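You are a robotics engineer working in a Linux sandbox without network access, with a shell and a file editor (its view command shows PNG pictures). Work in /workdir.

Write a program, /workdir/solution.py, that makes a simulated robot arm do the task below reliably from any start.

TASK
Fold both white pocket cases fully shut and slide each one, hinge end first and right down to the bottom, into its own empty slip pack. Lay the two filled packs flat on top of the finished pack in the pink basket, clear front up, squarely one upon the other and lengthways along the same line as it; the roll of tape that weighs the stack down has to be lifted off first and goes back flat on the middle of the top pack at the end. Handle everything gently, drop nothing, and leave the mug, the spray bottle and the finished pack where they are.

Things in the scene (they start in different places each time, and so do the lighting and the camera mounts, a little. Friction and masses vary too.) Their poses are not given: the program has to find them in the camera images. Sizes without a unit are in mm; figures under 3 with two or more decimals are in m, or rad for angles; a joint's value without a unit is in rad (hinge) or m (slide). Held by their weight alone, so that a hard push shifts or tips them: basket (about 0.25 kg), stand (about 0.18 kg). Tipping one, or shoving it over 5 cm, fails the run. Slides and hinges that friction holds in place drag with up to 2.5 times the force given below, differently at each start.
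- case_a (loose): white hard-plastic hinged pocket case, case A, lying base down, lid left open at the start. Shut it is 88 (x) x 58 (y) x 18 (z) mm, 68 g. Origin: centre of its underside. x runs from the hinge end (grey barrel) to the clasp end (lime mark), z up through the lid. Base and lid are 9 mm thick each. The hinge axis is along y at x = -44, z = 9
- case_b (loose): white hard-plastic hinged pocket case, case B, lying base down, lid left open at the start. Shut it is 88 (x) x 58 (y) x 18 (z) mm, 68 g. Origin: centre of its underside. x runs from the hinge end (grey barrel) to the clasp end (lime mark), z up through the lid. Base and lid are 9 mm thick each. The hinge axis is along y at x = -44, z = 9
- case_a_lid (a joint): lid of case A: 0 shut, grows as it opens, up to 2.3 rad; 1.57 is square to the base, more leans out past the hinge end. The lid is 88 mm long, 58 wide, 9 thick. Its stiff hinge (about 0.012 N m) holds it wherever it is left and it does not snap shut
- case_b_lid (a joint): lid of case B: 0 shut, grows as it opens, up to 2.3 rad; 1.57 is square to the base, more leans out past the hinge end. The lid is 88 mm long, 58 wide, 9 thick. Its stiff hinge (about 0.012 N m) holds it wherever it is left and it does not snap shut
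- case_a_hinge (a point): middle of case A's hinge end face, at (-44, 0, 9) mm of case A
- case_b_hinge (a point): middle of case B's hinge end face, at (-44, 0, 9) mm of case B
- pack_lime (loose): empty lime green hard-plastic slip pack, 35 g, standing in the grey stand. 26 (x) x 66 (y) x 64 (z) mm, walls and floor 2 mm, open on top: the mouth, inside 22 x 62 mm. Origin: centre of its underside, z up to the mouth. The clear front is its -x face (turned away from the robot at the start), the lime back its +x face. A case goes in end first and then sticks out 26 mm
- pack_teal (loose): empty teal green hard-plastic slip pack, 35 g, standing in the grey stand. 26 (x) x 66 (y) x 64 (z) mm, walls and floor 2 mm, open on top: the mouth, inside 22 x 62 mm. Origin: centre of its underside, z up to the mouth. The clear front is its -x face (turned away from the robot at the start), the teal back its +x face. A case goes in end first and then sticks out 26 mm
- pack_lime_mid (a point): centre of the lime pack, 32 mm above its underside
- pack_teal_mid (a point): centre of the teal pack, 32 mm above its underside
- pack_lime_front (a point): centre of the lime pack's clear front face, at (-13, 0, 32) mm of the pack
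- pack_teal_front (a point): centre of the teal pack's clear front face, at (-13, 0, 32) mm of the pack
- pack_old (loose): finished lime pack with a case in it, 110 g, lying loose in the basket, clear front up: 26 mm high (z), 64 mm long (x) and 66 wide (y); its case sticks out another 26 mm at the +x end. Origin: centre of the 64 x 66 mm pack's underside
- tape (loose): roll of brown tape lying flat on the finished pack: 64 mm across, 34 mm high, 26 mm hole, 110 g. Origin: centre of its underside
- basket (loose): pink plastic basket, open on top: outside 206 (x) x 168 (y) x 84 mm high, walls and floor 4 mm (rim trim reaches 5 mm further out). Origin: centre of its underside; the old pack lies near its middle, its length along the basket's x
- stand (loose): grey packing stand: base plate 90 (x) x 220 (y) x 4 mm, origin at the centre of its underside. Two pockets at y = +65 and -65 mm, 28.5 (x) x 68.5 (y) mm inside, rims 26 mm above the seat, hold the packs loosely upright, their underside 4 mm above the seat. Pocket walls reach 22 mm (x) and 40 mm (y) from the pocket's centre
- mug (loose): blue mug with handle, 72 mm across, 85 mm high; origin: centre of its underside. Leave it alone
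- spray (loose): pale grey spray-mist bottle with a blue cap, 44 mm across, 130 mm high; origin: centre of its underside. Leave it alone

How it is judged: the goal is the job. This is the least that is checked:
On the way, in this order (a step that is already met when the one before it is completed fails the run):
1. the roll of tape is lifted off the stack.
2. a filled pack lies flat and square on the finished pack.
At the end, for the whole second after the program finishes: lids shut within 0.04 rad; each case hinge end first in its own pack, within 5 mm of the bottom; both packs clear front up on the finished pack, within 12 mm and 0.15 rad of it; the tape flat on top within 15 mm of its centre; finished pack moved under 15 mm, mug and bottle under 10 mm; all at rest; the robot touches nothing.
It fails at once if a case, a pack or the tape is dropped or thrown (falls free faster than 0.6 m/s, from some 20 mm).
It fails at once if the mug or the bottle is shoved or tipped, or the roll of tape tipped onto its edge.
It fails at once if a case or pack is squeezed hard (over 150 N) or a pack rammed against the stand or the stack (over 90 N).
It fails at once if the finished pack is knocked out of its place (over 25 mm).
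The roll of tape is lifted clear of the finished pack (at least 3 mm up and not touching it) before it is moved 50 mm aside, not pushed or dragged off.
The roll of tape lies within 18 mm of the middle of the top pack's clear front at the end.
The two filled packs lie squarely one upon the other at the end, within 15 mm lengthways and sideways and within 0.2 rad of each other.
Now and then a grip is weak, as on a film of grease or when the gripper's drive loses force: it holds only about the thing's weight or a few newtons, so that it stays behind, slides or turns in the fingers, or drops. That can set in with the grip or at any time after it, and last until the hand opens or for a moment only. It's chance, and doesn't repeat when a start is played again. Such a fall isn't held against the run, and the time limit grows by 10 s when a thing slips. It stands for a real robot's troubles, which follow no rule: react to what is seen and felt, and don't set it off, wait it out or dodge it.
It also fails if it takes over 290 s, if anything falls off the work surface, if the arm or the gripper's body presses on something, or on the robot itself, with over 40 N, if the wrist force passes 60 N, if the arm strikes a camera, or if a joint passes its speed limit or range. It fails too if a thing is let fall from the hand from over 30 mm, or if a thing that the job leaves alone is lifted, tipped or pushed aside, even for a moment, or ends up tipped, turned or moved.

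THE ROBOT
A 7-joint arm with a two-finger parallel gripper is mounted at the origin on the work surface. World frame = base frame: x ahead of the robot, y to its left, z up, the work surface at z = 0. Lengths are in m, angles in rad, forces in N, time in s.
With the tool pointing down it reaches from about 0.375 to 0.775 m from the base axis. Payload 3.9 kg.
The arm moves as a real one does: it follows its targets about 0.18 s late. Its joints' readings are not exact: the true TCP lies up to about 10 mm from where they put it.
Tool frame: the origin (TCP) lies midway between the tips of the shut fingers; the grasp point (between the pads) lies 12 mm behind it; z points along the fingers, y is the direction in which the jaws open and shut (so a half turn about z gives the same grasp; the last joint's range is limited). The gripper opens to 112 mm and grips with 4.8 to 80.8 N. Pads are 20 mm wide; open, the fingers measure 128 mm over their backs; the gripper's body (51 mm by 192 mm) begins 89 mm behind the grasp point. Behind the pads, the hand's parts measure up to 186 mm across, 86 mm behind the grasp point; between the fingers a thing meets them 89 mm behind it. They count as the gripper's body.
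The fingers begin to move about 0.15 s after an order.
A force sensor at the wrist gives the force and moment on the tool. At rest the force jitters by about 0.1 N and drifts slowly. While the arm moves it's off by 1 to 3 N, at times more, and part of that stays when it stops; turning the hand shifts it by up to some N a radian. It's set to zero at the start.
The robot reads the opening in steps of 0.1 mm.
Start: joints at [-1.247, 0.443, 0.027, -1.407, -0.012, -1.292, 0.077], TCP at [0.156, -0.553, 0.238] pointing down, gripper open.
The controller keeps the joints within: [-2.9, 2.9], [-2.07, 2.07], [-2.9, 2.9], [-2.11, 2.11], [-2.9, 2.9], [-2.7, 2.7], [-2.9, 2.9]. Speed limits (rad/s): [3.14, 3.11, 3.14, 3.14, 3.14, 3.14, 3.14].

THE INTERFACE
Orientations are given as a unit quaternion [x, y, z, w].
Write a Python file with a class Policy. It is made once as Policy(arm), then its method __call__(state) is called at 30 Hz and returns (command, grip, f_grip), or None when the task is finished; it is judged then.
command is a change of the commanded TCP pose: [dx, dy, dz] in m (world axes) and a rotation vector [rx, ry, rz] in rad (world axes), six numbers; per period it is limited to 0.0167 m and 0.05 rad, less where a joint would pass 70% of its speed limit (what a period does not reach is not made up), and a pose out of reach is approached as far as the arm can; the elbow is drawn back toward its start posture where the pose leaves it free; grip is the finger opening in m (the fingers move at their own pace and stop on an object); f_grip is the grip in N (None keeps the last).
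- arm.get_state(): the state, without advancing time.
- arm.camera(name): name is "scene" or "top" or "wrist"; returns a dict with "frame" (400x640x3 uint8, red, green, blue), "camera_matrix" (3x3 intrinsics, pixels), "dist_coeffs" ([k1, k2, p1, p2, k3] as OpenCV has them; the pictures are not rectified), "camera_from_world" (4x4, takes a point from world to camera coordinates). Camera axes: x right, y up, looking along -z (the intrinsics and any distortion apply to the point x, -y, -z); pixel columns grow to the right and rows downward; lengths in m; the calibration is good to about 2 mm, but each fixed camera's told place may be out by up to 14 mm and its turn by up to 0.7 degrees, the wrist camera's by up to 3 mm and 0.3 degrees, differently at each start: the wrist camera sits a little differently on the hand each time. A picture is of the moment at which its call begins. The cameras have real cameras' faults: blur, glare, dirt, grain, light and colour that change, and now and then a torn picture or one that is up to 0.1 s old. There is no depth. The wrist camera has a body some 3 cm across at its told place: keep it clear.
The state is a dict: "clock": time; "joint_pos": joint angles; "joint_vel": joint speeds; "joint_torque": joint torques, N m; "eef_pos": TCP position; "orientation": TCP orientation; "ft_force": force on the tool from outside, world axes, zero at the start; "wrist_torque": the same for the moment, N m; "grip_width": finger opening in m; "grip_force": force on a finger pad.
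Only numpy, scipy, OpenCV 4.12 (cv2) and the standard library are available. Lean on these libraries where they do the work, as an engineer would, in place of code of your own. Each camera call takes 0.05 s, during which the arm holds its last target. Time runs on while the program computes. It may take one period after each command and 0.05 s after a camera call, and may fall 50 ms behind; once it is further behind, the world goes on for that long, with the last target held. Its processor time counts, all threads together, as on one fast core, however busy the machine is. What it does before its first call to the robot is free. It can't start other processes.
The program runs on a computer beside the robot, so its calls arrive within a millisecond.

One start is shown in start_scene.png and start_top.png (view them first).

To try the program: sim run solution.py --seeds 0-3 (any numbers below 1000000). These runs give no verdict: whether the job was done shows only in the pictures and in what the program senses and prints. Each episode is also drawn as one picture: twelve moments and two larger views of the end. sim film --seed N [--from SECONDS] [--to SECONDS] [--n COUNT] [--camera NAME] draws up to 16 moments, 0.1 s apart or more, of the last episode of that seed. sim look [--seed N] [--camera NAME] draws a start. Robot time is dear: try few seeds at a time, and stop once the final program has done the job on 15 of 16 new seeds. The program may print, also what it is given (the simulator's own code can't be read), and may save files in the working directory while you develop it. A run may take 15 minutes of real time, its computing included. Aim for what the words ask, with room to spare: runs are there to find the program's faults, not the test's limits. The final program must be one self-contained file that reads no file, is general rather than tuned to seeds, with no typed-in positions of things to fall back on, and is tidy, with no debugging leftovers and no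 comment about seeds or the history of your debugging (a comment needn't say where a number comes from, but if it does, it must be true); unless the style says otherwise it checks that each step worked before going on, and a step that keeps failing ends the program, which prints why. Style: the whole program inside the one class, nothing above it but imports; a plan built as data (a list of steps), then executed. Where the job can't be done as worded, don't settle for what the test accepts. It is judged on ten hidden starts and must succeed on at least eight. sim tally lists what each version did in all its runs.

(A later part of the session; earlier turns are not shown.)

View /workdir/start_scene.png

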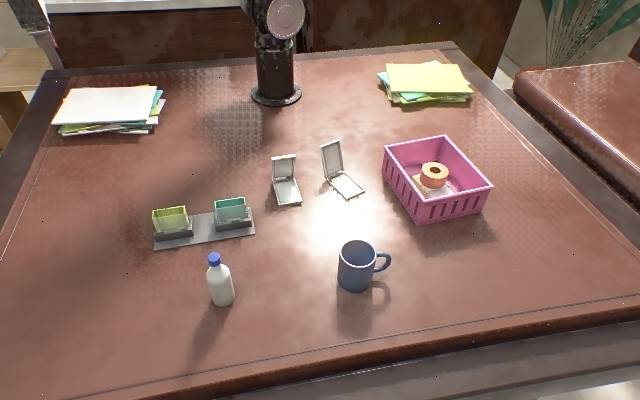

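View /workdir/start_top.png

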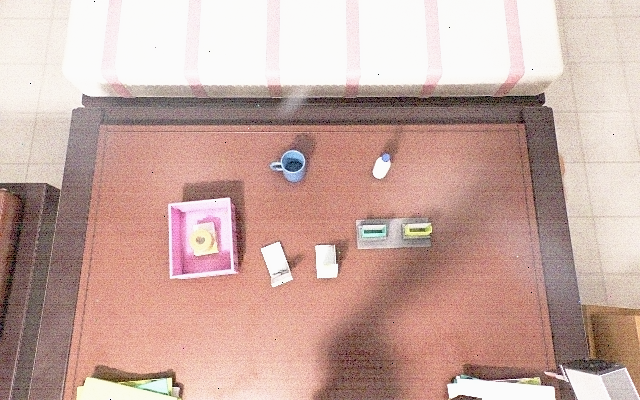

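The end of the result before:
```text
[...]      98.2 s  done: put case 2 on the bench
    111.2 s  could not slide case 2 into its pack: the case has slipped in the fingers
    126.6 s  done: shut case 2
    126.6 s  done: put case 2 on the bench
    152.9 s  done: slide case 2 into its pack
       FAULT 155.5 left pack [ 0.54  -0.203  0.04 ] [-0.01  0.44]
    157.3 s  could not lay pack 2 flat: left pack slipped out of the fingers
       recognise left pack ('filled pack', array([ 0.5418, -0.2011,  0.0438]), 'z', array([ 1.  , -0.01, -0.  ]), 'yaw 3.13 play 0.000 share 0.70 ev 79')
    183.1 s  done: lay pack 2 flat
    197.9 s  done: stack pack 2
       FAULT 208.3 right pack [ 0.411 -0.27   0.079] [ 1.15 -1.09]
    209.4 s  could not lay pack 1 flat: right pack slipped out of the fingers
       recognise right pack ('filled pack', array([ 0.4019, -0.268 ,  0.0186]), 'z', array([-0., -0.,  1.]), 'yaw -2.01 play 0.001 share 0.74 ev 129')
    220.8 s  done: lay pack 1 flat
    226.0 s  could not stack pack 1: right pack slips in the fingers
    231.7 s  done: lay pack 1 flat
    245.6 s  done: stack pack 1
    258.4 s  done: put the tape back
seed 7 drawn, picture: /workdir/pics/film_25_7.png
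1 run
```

```bash
cd /workdir && wc solution.py && cat -n solution.py | sed -n 1,520p
```

```bash
cd /workdir && cat -n solution.py | sed -n 520,900p
```

```bash
cd /workdir && cat -n solution.py | sed -n '900,$p'
```

```text
 1267  8084 70153 solution.py
     1	import functools
     2	import itertools
     3	from types import SimpleNamespace as Record
     4	
     5	import cv2
     6	import numpy as np
     7	from scipy.spatial.transform import Rotation
     8	
     9	
    10	class Policy:
    11	    """Shuts two cases, slides them into their packs and stacks the packs in the basket.
    12	
    13	    Things are found by fitting their edges to wrist-camera pictures. The arm cannot
    14	    point level at the stand, so each quarter turn (case flat to upright, pack upright
    15	    to flat) is shared between a slight lean at the stand and a steep lean at a free
    16	    place on the table, the "bench", where the thing is also regripped from above.
    17	
    18	    An "aim" is a hand pose [x, y, z, yaw, tilt]. At yaw 0 the wrist camera is on the
    19	    +x side; a positive tilt leans the hand over towards the camera's side.
    20	    """
    21	
    22	    class Setback(Exception):
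    23	        """A step did not work out."""
    24	
    25	    STAND_TILT = np.radians(25)
    26	    BENCH_TILT = STAND_TILT - np.pi / 2
    27	    BENCH_HEADING = np.radians(105)     # from the radial direction; keeps the wrist joints in range
    28	    SHOULDER, HAND_LENGTH = np.array([0, 0, .277]), .351
    29	    WRIST_REACH = (.44, .82)            # shoulder to wrist, short of the elbow's limits
    30	    WORK_AREA = ((.52, 0), (.22, .52))  # centre and half size of the table in front of the robot
    31	    HAND_ROW = 325                      # the gripper's body fills the wrist picture below this row
    32	    GRIP, LIGHT_GRIP = 20., 6.          # N on a pad
    33	    BUMP, TOUCH = 22., 2.5              # N at the wrist
    34	    TRIES = 4
    35	    # Edges of one finger that the wrist camera sees, in mm in the tool frame, y from the pad's face.
    36	    FINGER_EDGES = (((-9.5, 0, -3), (-10, 0, -51)), ((-8, 0, -2.9), (8, 0, -2.9)),
    37	                    ((10, 7.7, -3), (10, 9.9, -38)), ((9.8, 3, -1), (9.8, 6, -1)),
    38	                    ((13.3, 9, -49), (13.3, 14, -49)), ((13, 13.9, -52), (13, 15.7, -80)))
    39	
    40	    def __init__(self, arm):
    41	        self.arm = arm
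    42	        self.state = arm.get_state()
    43	        self.target = self.aim_of(self.measured_tool())
    44	        self.sent, self.trim = self.tool(self.target), np.zeros(3)
    45	        self.recent = [self.target.copy()] * 10
    46	        self.opening, self.squeeze = .112, self.GRIP
    47	        self.force_at_rest = np.zeros(3)
    48	        self.mount = np.zeros(3)
    49	        self.floor = 0.
    50	        self.things, self.cases, self.packs, self.stacked = {}, [], [], []
    51	        self.held = self.bench = self.parking = None
    52	        self.job = self.execute(self.make_plan())
    53	
    54	    def __call__(self, state):
    55	        self.state = state
    56	        if not next(self.job, False):
    57	            return None
    58	        self.steer()
    59	        pose = self.frame(self.trim) @ self.tool(self.target)
    60	        command = self.difference(pose, self.sent)
    61	        command /= max(1., np.linalg.norm(command[:3]) / .016, np.linalg.norm(command[3:]) / .048)
    62	        self.sent[:3, :3] = Rotation.from_rotvec(command[3:]).as_matrix() @ self.sent[:3, :3]
    63	        self.sent[:3, 3] += command[:3]
    64	        return command, self.opening, self.squeeze
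    65	
    66	    # -------------------------------------------------------------------- plan
    67	
    68	    def make_plan(self):
    69	        """The steps: name, action, its arguments, and the step to go back to if it fails."""
    70	        plan = [("survey the table", self.survey, (), None),
    71	                ("lift the tape off", self.park_tape, (), None),
    72	                ("find the finished pack", self.find_stack, (), None)]
    73	        for n in (0, 1):
    74	            shut = f"shut case {n + 1}"
    75	            plan += [(shut, self.shut_case, (n,), None),
    76	                     (f"put case {n + 1} on the bench", self.bench_case, (n,), shut),
    77	                     (f"slide case {n + 1} into its pack", self.fill_pack, (n,), shut)]
    78	        for n in (1, 0):
    79	            lay = f"lay pack {n + 1} flat"
    80	            plan += [(lay, self.lay_pack, (n,), None),
    81	                     (f"stack pack {n + 1}", self.stack_pack, (n,), lay)]
    82	        return plan + [("put the tape back", self.return_tape, (), None)]
    83	
    84	    def execute(self, plan):
    85	        names = [step[0] for step in plan]
    86	        failures = dict.fromkeys(names, 0)
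    87	        index = 0
    88	        while index < len(plan):
    89	            name, action, arguments, back_to = plan[index]
    90	            try:
    91	                yield from action(*arguments)
    92	                print(f"{self.state['clock']:5.1f} s  done: {name}")
    93	                index += 1
    94	            except self.Setback as setback:
    95	                print(f"{self.state['clock']:5.1f} s  could not {name}: {setback}")
    96	                failures[name] += 1
    97	                if not (yield from self.free_hand()):
    98	                    print("Giving up: the hand cannot be got free.")
    99	                    return
   100	                if failures[name] == self.TRIES:
   101	                    print(f"Giving up: failed {self.TRIES} times to {name}.")
   102	                    return
   103	                index = names.index(back_to or name)
   104	
   105	    # ------------------------------------------------------------------- steps
   106	
   107	    def survey(self):
   108	        """Look over the work area, calibrate the wrist camera on the fingers and find everything."""
   109	        fixed = [self.look(name) for name in ("top", "scene")]
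   110	        self.things, self.floor = {}, 0.
   111	        views = yield from self.sweep()
   112	        self.calibrate(views)
   113	        self.find_things(views)
   114	        self.find_bystanders(fixed)
   115	        self.bench = self.choose_bench()
   116	        self.parking = self.choose_parking()
   117	
   118	    def park_tape(self):
   119	        yield from self.locate("tape")
   120	        if not self.lies_at("tape", self.parking, .04):
   121	            yield from self.move("tape", self.parking)
   122	            yield from self.locate("tape")
   123	            if not self.lies_at("tape", self.parking, .04):
   124	                raise self.Setback("it does not lie where it was put")
   125	
   126	    def find_stack(self):
   127	        yield from self.locate("finished pack")
   128	        self.stacked = ["finished pack"]
   129	
   130	    def shut_case(self, n):
   131	        """Swing the lid forward by its edges, which keeps the case from sliding, then press it home."""
   132	        name = self.cases[n]
   133	        case = self.things[name]
   134	        if case.lost is not None and np.linalg.norm(case.lost - self.things[self.packs[n]].pose[:2, 3]) < .05:
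   135	            if (yield from self.inspect_pack(n)):
   136	                return
   137	        yield from self.locate(name)
   138	        if case.kind == "case" and case.fallen:
   139	            yield from self.bench_case(n)
   140	        elif case.kind == "open case" and case.play > 1.2:
   141	            yield from self.swing_lid(name)
   142	            yield from self.locate(name, plays=case.play + np.linspace(-.1, .3, 5))
   143	            if case.play > 1.3:
   144	                raise self.Setback("the lid did not come along")
   145	        if case.kind == "open case" or case.fallen:
   146	            yield from self.press_lid(name)
   147	            yield from self.locate(name)
   148	
   149	    def bench_case(self, n):
   150	        name, place = self.cases[n], self.bench @ self.frame((.044, 0, .009), np.pi)
   151	        if name in self.things and not self.lies_at(name, place, .015, .1):
   152	            yield from self.move(name, place)
   153	
   154	    def fill_pack(self, n):
   155	        name = self.cases[n]
   156	        if name in self.things:
   157	            yield from self.grip_clasp_end(name)
   158	            yield from self.insert(self.packs[n])
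   159	            if not (yield from self.inspect_pack(n, here=True)):
   160	                self.things[name].lost = self.target[:2].copy()
   161	                raise self.Setback("the case is not in the pack")
   162	
   163	    def lay_pack(self, n):
   164	        """Leave a filled pack lying clear front up with its case at the bottom, on the bench or on the stack."""
   165	        name, place = self.packs[n], self.bench @ self.frame((.04, 0, .013), np.pi)
   166	        pack = self.things[name]
   167	        if pack.lost is not None or pack.fallen or self.is_flat(pack.pose):
   168	            yield from self.locate(name)
   169	        elif np.linalg.norm(pack.pose[:2, 3] - self.target[:2]) > .03:
   170	            yield from self.inspect_pack(n)
   171	        if not self.lies_at(name, place, .03, .3) and (not self.lies_at(name, self.next_on_stack(), .04, .6)
   172	                                                       or pack.face_down or pack.play > .003):
   173	            in_basket = np.linalg.norm((pack.pose - self.things["basket"].pose)[:2, 3]) < .12
   174	            yield from self.move(name, place)
   175	            if in_basket:
   176	                yield from self.locate(self.stacked[-1])
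   177	            yield from self.locate(name)
   178	        if pack.face_down or pack.play > .003:
   179	            yield from self.stand_up(name)
   180	            yield from self.move(name, place)
   181	            yield from self.locate(name)
   182	        if not self.is_flat(pack.pose) or pack.face_down or pack.play > .003:
   183	            raise self.Setback("it does not lie clear front up with the case at the bottom")
   184	
   185	    def stack_pack(self, n):
   186	        name, place = self.packs[n], self.next_on_stack()
   187	        pack = self.things[name]
   188	        if not self.lies_at(name, place, .004, .04):
   189	            yield from self.move(name, place)
   190	            yield from self.locate(name)
   191	        if not self.lies_at(name, place, .005, .06) or pack.face_down or pack.play > .004:
   192	            raise self.Setback("it does not lie squarely on the stack")
   193	        self.stacked.append(name)
   194	
   195	    def return_tape(self):
   196	        top = self.stacked[-1]
   197	        place = self.things[top].pose @ self.frame((0, 0, .030))
   198	        yield from self.locate("tape")
   199	        if not self.lies_at("tape", place, .005):
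   200	            yield from self.move("tape", place)
   201	            yield from self.locate("tape")
   202	        if not self.lies_at("tape", place, .007):
   203	            raise self.Setback("it does not lie on the middle of the top pack")
   204	
   205	    def next_on_stack(self):
   206	        """Where the next pack goes: on the top one, square to the finished one."""
   207	        return self.things["finished pack"].pose @ self.frame((0, 0, .026 * len(self.stacked)))
   208	
   209	    def lies_at(self, name, place, shift, turn=np.pi):
   210	        pose = self.things[name].pose
   211	        off = np.linalg.inv(place) @ pose
   212	        return (self.is_flat(pose) and np.linalg.norm(off[:2, 3]) < shift and abs(off[2, 3]) < .008
   213	                and abs(self.yaw_of(off)) <= turn)
   214	
   215	    # -------------------------------------------------------------------- lids
   216	
   217	    def swing_lid(self, name):
   218	        case = self.things[name]
   219	        hinge, yaw, angle = case.pose @ self.frame((-.044, 0, .009)), self.yaw_of(case.pose), case.play
   220	
   221	        def aim(side, tilt, turned):
   222	            point = self.apply(hinge @ self.frame(pitch=turned - angle), (.066, 0, .0045))
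   223	            return self.advanced(self.aim_at(point, yaw + np.pi * (side < 0), side * (tilt + turned)), .012)
   224	
   225	        def swing(start):
   226	            turns = np.arange(0, min(angle - .7, 1.) + .01, .05)
   227	            return list(itertools.takewhile(lambda a: self.usable(a, name, .012), (aim(*start, t) for t in turns)))
   228	
   229	        self.opening = .08
   230	        aims = max(map(swing, itertools.product((1, -1), (-.1, -.2, 0, -.3, .1, .2, .3))), key=len)
   231	        if len(aims) < 6:
   232	            raise self.Setback("there is no room to swing the lid")
   233	        yield from self.travel(aims[0] + (0, 0, .045, 0, 0))
   234	        yield from self.take(name, aims[0], self.LIGHT_GRIP)
   235	        yield from self.follow(aims, rate=1.)
   236	        yield from self.settle()
   237	        yield from self.release()
   238	        case.play = angle - .05 * (len(aims) - 1)
   239	        yield from self.glide(self.advanced(self.target, -.04) + (0, 0, .01, 0, 0))
   240	
   241	    def press_lid(self, name):
   242	        """Push the lid down along its arc with the fingertips and feel that it is home."""
   243	        case = self.things[name]
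   244	        self.opening = .016
   245	        if case.kind == "open case":
   246	            hinge = case.pose @ self.frame((-.044, 0, .009))
   247	
   248	            def aim(angle, gap=0.):
   249	                corner = self.apply(hinge @ self.frame(pitch=-angle), (.072, 0, .009 + gap))
   250	                return self.overhead(corner - .010 * case.pose[:3, 0], self.yaw_of(case.pose))
   251	
   252	            yield from self.travel(aim(case.play, .014) + (0, 0, .02 * case.fallen, 0, 0))
   253	            yield from self.follow([aim(case.play, .014), *map(aim, np.linspace(max(case.play, .1), .1, 15))],
   254	                                   .025 if case.fallen else .06, guard=10.)
   255	            case.kind, case.pose, case.play = "case", case.pose @ self.frame((0, 0, .009)), 0.
   256	        else:
   257	            yield from self.travel(self.overhead(case.pose[:3, 3] + (0, 0, .04), self.yaw_of(case.pose)))
   258	        shut = case.pose[2, 3] + .009
   259	        pressed = yield from self.lower(shut)
   260	        yield from self.glide(self.target + (0, 0, .015, 0, 0))
   261	        if pressed is None or pressed > shut + .005:
   262	            case.lost = case.pose[:2, 3]
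   263	            raise self.Setback("the lid did not go right down")
   264	        if not case.fallen:
   265	            self.set_floor(pressed - .018)
   266	
   267	    def set_floor(self, height):
   268	        """Take a better value for the height at which the arm meets the table."""
   269	        for pose in (self.bench, self.parking, *(thing.pose for thing in self.things.values())):
   270	            pose[2, 3] += height - self.floor
   271	        self.floor = height
   272	
   273	    # ----------------------------------------------------------------- filling
< truncated lines 275-281 >
...  point = (*self.apply(thing.pose, (along, 0, 0))[:2], self.floor + height)
   281	            return self.aim_at(point, self.yaw_of(thing.pose) + np.pi, self.BENCH_TILT)
   282	
   283	        self.opening = .088
   284	        yield from self.travel(grip() + np.r_[.02 * thing.pose[:2, 0], .018, 0, 0])
   285	        yield from self.settle()
   286	        view = self.look()
   287	        if not self.refit(name, [view], (.01, .01, .0015, 0, 0, .1, 0)):
   288	            thing.lost = thing.pose[:2, 3]
   289	            raise self.Setback(f"{name} does not lie where it was put")
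   290	        return view, grip()
   291	
   292	    def grip_clasp_end(self, name):
   293	        """Grip a case on the bench by the end that will stick out, and see that both halves rise."""
   294	        case = self.things[name]
   295	
   296	        def lime(view, pose, z):
   297	            mark, *flanks = (self.colour(view, pose, (.044, y, z)) @ (0, 1, -1) for y in (0, -.018, .018))
   298	            return mark - np.mean(flanks)
   299	
   300	        view, grip = yield from self.lean_to(name, .026, .009)
   301	        if case.fallen and lime(view, case.pose, .004) < .02:
   302	            case.pose = case.pose @ self.frame(yaw=np.pi)
   303	            raise self.Setback("its hinge end is where its clasp end should be")
   304	        yield from self.take(name, grip)
   305	        view = yield from self.lift(.025)
   306	        lid, base = (lime(view, view.tool @ self.held.grasp, z) for z in (.0045, -.0045))
   307	        if lid > .04 and base < lid / 5:
   308	            raise self.Setback("the fingers hold the lid alone")
   309	
   310	    def insert(self, name):
   311	        """Line the held case up over a pack by camera, feel it past the rim and lower it to the bottom."""
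   312	        pack = self.things[name]
   313	
   314	        def over_mouth(gap):
   315	            point = self.apply(pack.pose, (0, 0, .064 + .044 + gap))
   316	            return self.carrying_to(self.frame(point, self.yaw_of(pack.pose), -np.pi / 2))
   317	
   318	        def line_up():
   319	            yield from self.settle(.001)
   320	            view = self.look()
   321	            self.measure_grasp(view)
   322	            depth = .044 - np.linalg.inv(self.held.grasp)[0, 3]
   323	            if abs(over_mouth(0)[4] - self.STAND_TILT) > .2 or depth > .025:
   324	                raise self.Setback("the case has slipped in the fingers")
   325	            self.refit_empty_pack(name, view)
   326	
   327	        yield from self.travel(over_mouth(.034))
   328	        yield from line_up()
   329	        yield from self.glide(over_mouth(.006), .08)
   330	        for offset in ((0, 0), (0, 0), (.0025, 0), (-.0025, 0), (0, .0025), (0, -.0025)):
   331	            yield from line_up()
   332	            yield from self.glide(over_mouth(.004) + (*offset, 0, 0, 0), .05)
   333	            yield from self.settle(.0005)
   334	            if (yield from self.lower(over_mouth(0)[2], .005)) is None:
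   335	                break
   336	            yield from self.glide(self.target + (0, 0, .005, 0, 0))
   337	        else:
   338	            raise self.Setback("the case keeps landing on the pack's rim")
   339	        bottom = over_mouth(-.062)[2]
   340	        reached = yield from self.lower(bottom, force=4.)
   341	        if reached is not None and reached > bottom + .010:
   342	            raise self.Setback("the case sticks in the pack")
   343	        yield from self.release()
   344	
   345	    def inspect_pack(self, n, here=False):
   346	        """See whether a pack in the stand has its case in it, and if so treat the two as one thing from now on."""
   347	        name = self.packs[n]
   348	        pack = self.things[name]
   349	        pose = pack.pose @ self.frame((0, 0, .032), pitch=-np.pi / 2) if pack.kind == "pack" else pack.pose
   350	        aim = self.aim_at(pose[:3, 3] + (0, 0, .075), self.yaw_of(pose) + np.pi, self.STAND_TILT)
   351	        if not here:
   352	            self.opening = .088
   353	            yield from self.travel(aim)
   354	        yield from self.settle()
   355	        view, others = self.look(), self.surroundings(name, self.cases[n])
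   356	        filled = self.fit("filled pack", self.around(pose, .003, (0., .005)), [view],
   357	                          (.003, .003, .001, 0, .03, .03, .003), others)
   358	        green = np.mean([self.colour(view, filled.pose, (.046, y, .008)) @ (-1, 2, -1) for y in (-.016, 0, .016)])
   359	        if filled.share < .45 or green > .07:
   360	            if pack.kind == "pack":
   361	                return False
   362	            pack.lost = pose[:2, 3]
   363	            raise self.Setback(f"the {name} is not in the stand")
   364	        self.things.pop(self.cases[n], None)
   365	        pack.kind, pack.pose, pack.play = "filled pack", filled.pose, max(filled.play, 0.)
   366	        return True
   367	
   368	    def stand_up(self, name):
   369	        """Stand a filled pack on its bottom: the case slides home, and either face can then be gripped for."""
   370	        pack = self.things[name]
   371	        _, grip = yield from self.lean_to(name, .002, .013)
   372	        yield from self.take(name, grip)
   373	        yield from self.put_down(self.bench @ self.frame((.02, 0, .032), np.pi, -np.pi / 2))
   374	        if pack.face_down:
   375	            pack.pose, pack.face_down = pack.pose * (1, -1, -1, 1), False
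   376	        pack.play = 0.
   377	
   378	    # ---------------------------------------------------------------- handling
   379	
   380	    def move(self, name, place):
   381	        """Pick a thing up, however it lies, and put it down at place."""
   382	        grip, self.opening, place = self.choose_grip(name, place)
   383	        yield from self.travel(np.r_[grip[:2], np.clip(self.target[2], grip[2] + .035, grip[2] + .07), grip[3:]])
   384	        yield from self.take(name, grip)
   385	        self.held.refuges += [place] * self.is_flat(place)
   386	        yield from self.put_down(place)
   387	
   388	    def choose_grip(self, name, place):
   389	        """The most upright grip near the centre of mass that the arm can both take and let go of at place."""
   390	        thing = self.things[name]
   391	        tape, flat = thing.kind == "tape", self.is_flat(thing.pose)
   392	        centre = (.008 * (thing.kind == "filled pack" and flat), 0, 0)
   393	        options = []
   394	        for spin, tilt, twist in itertools.product(range(4), np.linspace(-1, 1, 11) * self.STAND_TILT,
   395	                                                   range(4 if tape else 1)):
   396	            turned = thing.pose @ self.frame(yaw=spin * np.pi / 2)
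   397	            if abs(turned[2, 1]) < .4:
   398	                size, middle = self.span(thing, turned[:3, 1])
   399	                point = self.apply(thing.pose, centre)
   400	                point += turned[:3, 1] * (middle - point @ turned[:3, 1])
   401	                aim, goal = self.aim_at(point, self.yaw_of(turned), tilt), place @ self.frame(yaw=twist * np.pi / 2)
   402	                end = self.aim_of(goal @ np.linalg.inv(thing.pose) @ self.tool(aim))
   403	                cost = (abs(tilt) + 1.2 * abs(end[4]) + .1 * abs(end[3] - aim[3]) + .1 * abs(aim[3] - self.target[3])
   404	                        + (size > .07))
   405	                if size < .098 and end[4] > self.BENCH_TILT - .13:
   406	                    options.append((cost, size, aim, end, goal))
   407	        for _, size, aim, end, goal in sorted(options, key=lambda option: option[0]):
   408	            for gap, depth in itertools.product((.024, .012), (.011, .007, .004, .002, 0., -.003)):
   409	                self.opening = min(size + gap, .112)
   410	                if all(self.usable(self.advanced(a, depth), name, .0035) for a in (aim, end)):
   411	                    return self.advanced(aim, depth), self.opening, goal
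   412	        raise self.Setback(f"there is no way to grip {name} as it lies")
   413	
   414	    def span(self, thing, direction):
   415	        """A thing's size along a direction, and where its middle is along it."""
   416	        reach = self.edges(self.parts(thing.kind, thing.pose, thing.play))[0] @ direction
   417	        return np.ptp(reach), (reach.min() + reach.max()) / 2
   418	
   419	    def take(self, name, grip, force=GRIP):
   420	        """Move the open fingers onto a thing and close them."""
   421	        thing = self.things[name]
   422	        yield from self.wait_for_fingers()
   423	        if np.linalg.norm(self.target[:3] - self.state["eef_pos"]) > .003:
   424	            yield from self.settle()
   425	        speed = .025 if thing.fallen else .07
   426	        if thing.kind == "case" and self.is_flat(thing.pose) and (thing.fallen or grip[4] < -.6):
   427	            # Feel for the table: pads that stop short of it hold the lid alone, and the case falls open.
   428	            table = max(thing.pose[2, 3] - .009, self.floor - .001) + .01 * abs(np.sin(grip[4]))
   429	            yield from self.glide(np.r_[grip[:2], table + .007, grip[3:]], speed, guard=10.)
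   430	            yield from self.lower(table)
   431	        else:
   432	            yield from self.glide(grip, speed, guard=10.)
   433	            yield from self.settle(.0015)
   434	        across = self.tool(grip)[:3, 1]
   435	        axis = np.argmax(np.abs(across @ thing.pose[:3, :3]))
   436	        width, middle = self.span(thing, thing.pose[:3, axis])
   437	        self.opening, self.squeeze = width - .0065, force
   438	        yield from self.wait_for_fingers()
   439	        if not -.004 < self.state["grip_width"] - width < (.004 if self.is_flat(thing.pose) else .01):
   440	            thing.lost = thing.pose[:2, 3]
   441	            raise self.Setback(f"the fingers closed to {1000 * self.state['grip_width']:.0f} mm on {name}")
   442	        # The jaws turn the thing square to them and centre it.
   443	        grasp = np.linalg.inv(self.measured_tool()) @ thing.pose
   444	        side = np.sign(grasp[1, axis])
   445	        grasp[:3, :3] = Rotation.align_vectors([(0, side, 0)], [grasp[:3, axis]])[0].as_matrix() @ grasp[:3, :3]
   446	        grasp[1, 3] = side * (thing.pose[:3, 3] @ thing.pose[:3, axis] - middle)
   447	        self.held = Record(name=name, grasp=grasp, first=grasp, width=self.state["grip_width"],
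   448	                           refuges=[thing.pose] * self.is_flat(thing.pose))
   449	
   450	    def release(self):
   451	        self.opening, self.held = min(self.held.width + .02, .112), None
   452	        yield from self.wait_for_fingers()
   453	
   454	    def carrying_to(self, place):
   455	        """The aim that brings the held thing to place; after a slip, the one that would have."""
   456	        slipped = self.slip(self.held.first) > .008 and place[2, 3] < self.floor + .11
   457	        return self.aim_of(place @ np.linalg.inv(self.held.first if slipped else self.held.grasp))
   458	
   459	    def lift(self, height):
   460	        """Raise the held thing a little and see that it comes along; returns the view."""
   461	        yield from self.glide(self.target + (0, 0, height, 0, 0), .1, guard=1.5 * self.BUMP)
   462	        yield from self.settle()
   463	        view = self.look()
   464	        self.measure_grasp(view)
   465	        if self.slip(self.held.first) > .008 and (self.is_flat(self.things[self.held.name].pose) or self.still_seated()):
   466	            raise self.Setback(f"{self.held.name} slips in the fingers")
   467	        return view
   468	
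   469	    def put_down(self, place):
   470	        yield from self.lift(.018 if self.is_flat(self.things[self.held.name].pose) else .035)
   471	        aims = self.route(self.carrying_to(place) + (0, 0, .018, 0, 0))
   472	        yield from self.glide(aims[0], .15)
   473	        yield from self.follow(aims)
   474	        yield from self.set_down(place)
   475	
   476	    def set_down(self, place):
   477	        """Lower the held thing onto place and let go; if it has turned in the fingers, fold it down on its foot."""
   478	        thing = self.things[self.held.name]
   479	        yield from self.settle()
   480	        self.measure_grasp(self.look())
   481	        slipped = self.slip(self.held.first) > .008
   482	        aim = self.carrying_to(place)
   483	        tool = self.tool(aim)
   484	        pose, pad = tool @ self.held.grasp, self.apply(tool, (0, 0, -.01))
   485	        level = self.edges(self.parts(thing.kind, place, thing.play))[0][:, 2].min()
   486	        points = np.vstack([self.edges(self.parts(thing.kind, pose, thing.play))[0], pose[:3, 3]]) - pad
   487	        foot, angle = points[:, 2].argmin(), self.difference(place, pose)[3:] @ tool[:3, 1]
   488	        turned = [Rotation.from_rotvec(a * tool[:3, 1]).apply(points) for a in np.linspace(0, angle, 12)]
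   489	        anchor = place[:2, 3] + (turned[-1][foot] - turned[-1][-1])[:2]
   490	        aims = np.array([aim + (*np.r_[anchor - p[foot, :2], level - p[:, 2].min()] - pad, 0, 0) for p in turned])
   491	        aims[:, 2] = np.maximum(aims[:, 2], level + .001 + .01 * abs(np.sin(aim[4])))
   492	        yield from self.glide(np.r_[aims[0, :2], max(self.target[2], aims[0, 2] + .005), aims[0, 3:]])
   493	        if self.target[2] > aims[0, 2] + .02:
   494	            yield from self.glide(aims[0] + (0, 0, .012, 0, 0), .12, guard=10.)
   495	        yield from self.lower(aims[0, 2], .002 if slipped else .006)
   496	        if abs(angle) > .1:
   497	            self.squeeze = self.LIGHT_GRIP
   498	            yield from self.follow(aims + (0, 0, .002, 0, 0), .06)
   499	            yield from self.settle()
   500	        thing.pose = place.copy()
   501	        yield from self.release()
   502	        yield from self.glide(self.target + (0, 0, .035, 0, 0))
   503	
   504	    def free_hand(self):
   505	        """After a setback: put down whatever is held, open the fingers and rise. Tells whether that worked."""
   506	        for _ in range(self.TRIES):
   507	            try:
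   508	                if self.held:
   509	                    yield from self.set_aside()
   510	                self.opening = min(max(self.opening, self.state["grip_width"] + .024), .112)
   511	                yield from self.wait_for_fingers()
   512	                yield from self.glide(self.target + (0, 0, np.clip(.13 - self.target[2], 0, .06), 0, 0), .1)
   513	                return True
   514	            except self.Setback as setback:
   515	                print(f"{self.state['clock']:5.1f} s  could not free the hand: {setback}")
   516	        return False
   517	
   518	    def still_seated(self):
   519	        """Whether a thing gripped upright has not yet left its pocket."""
   520	        thing = self.things[self.held.name]
```

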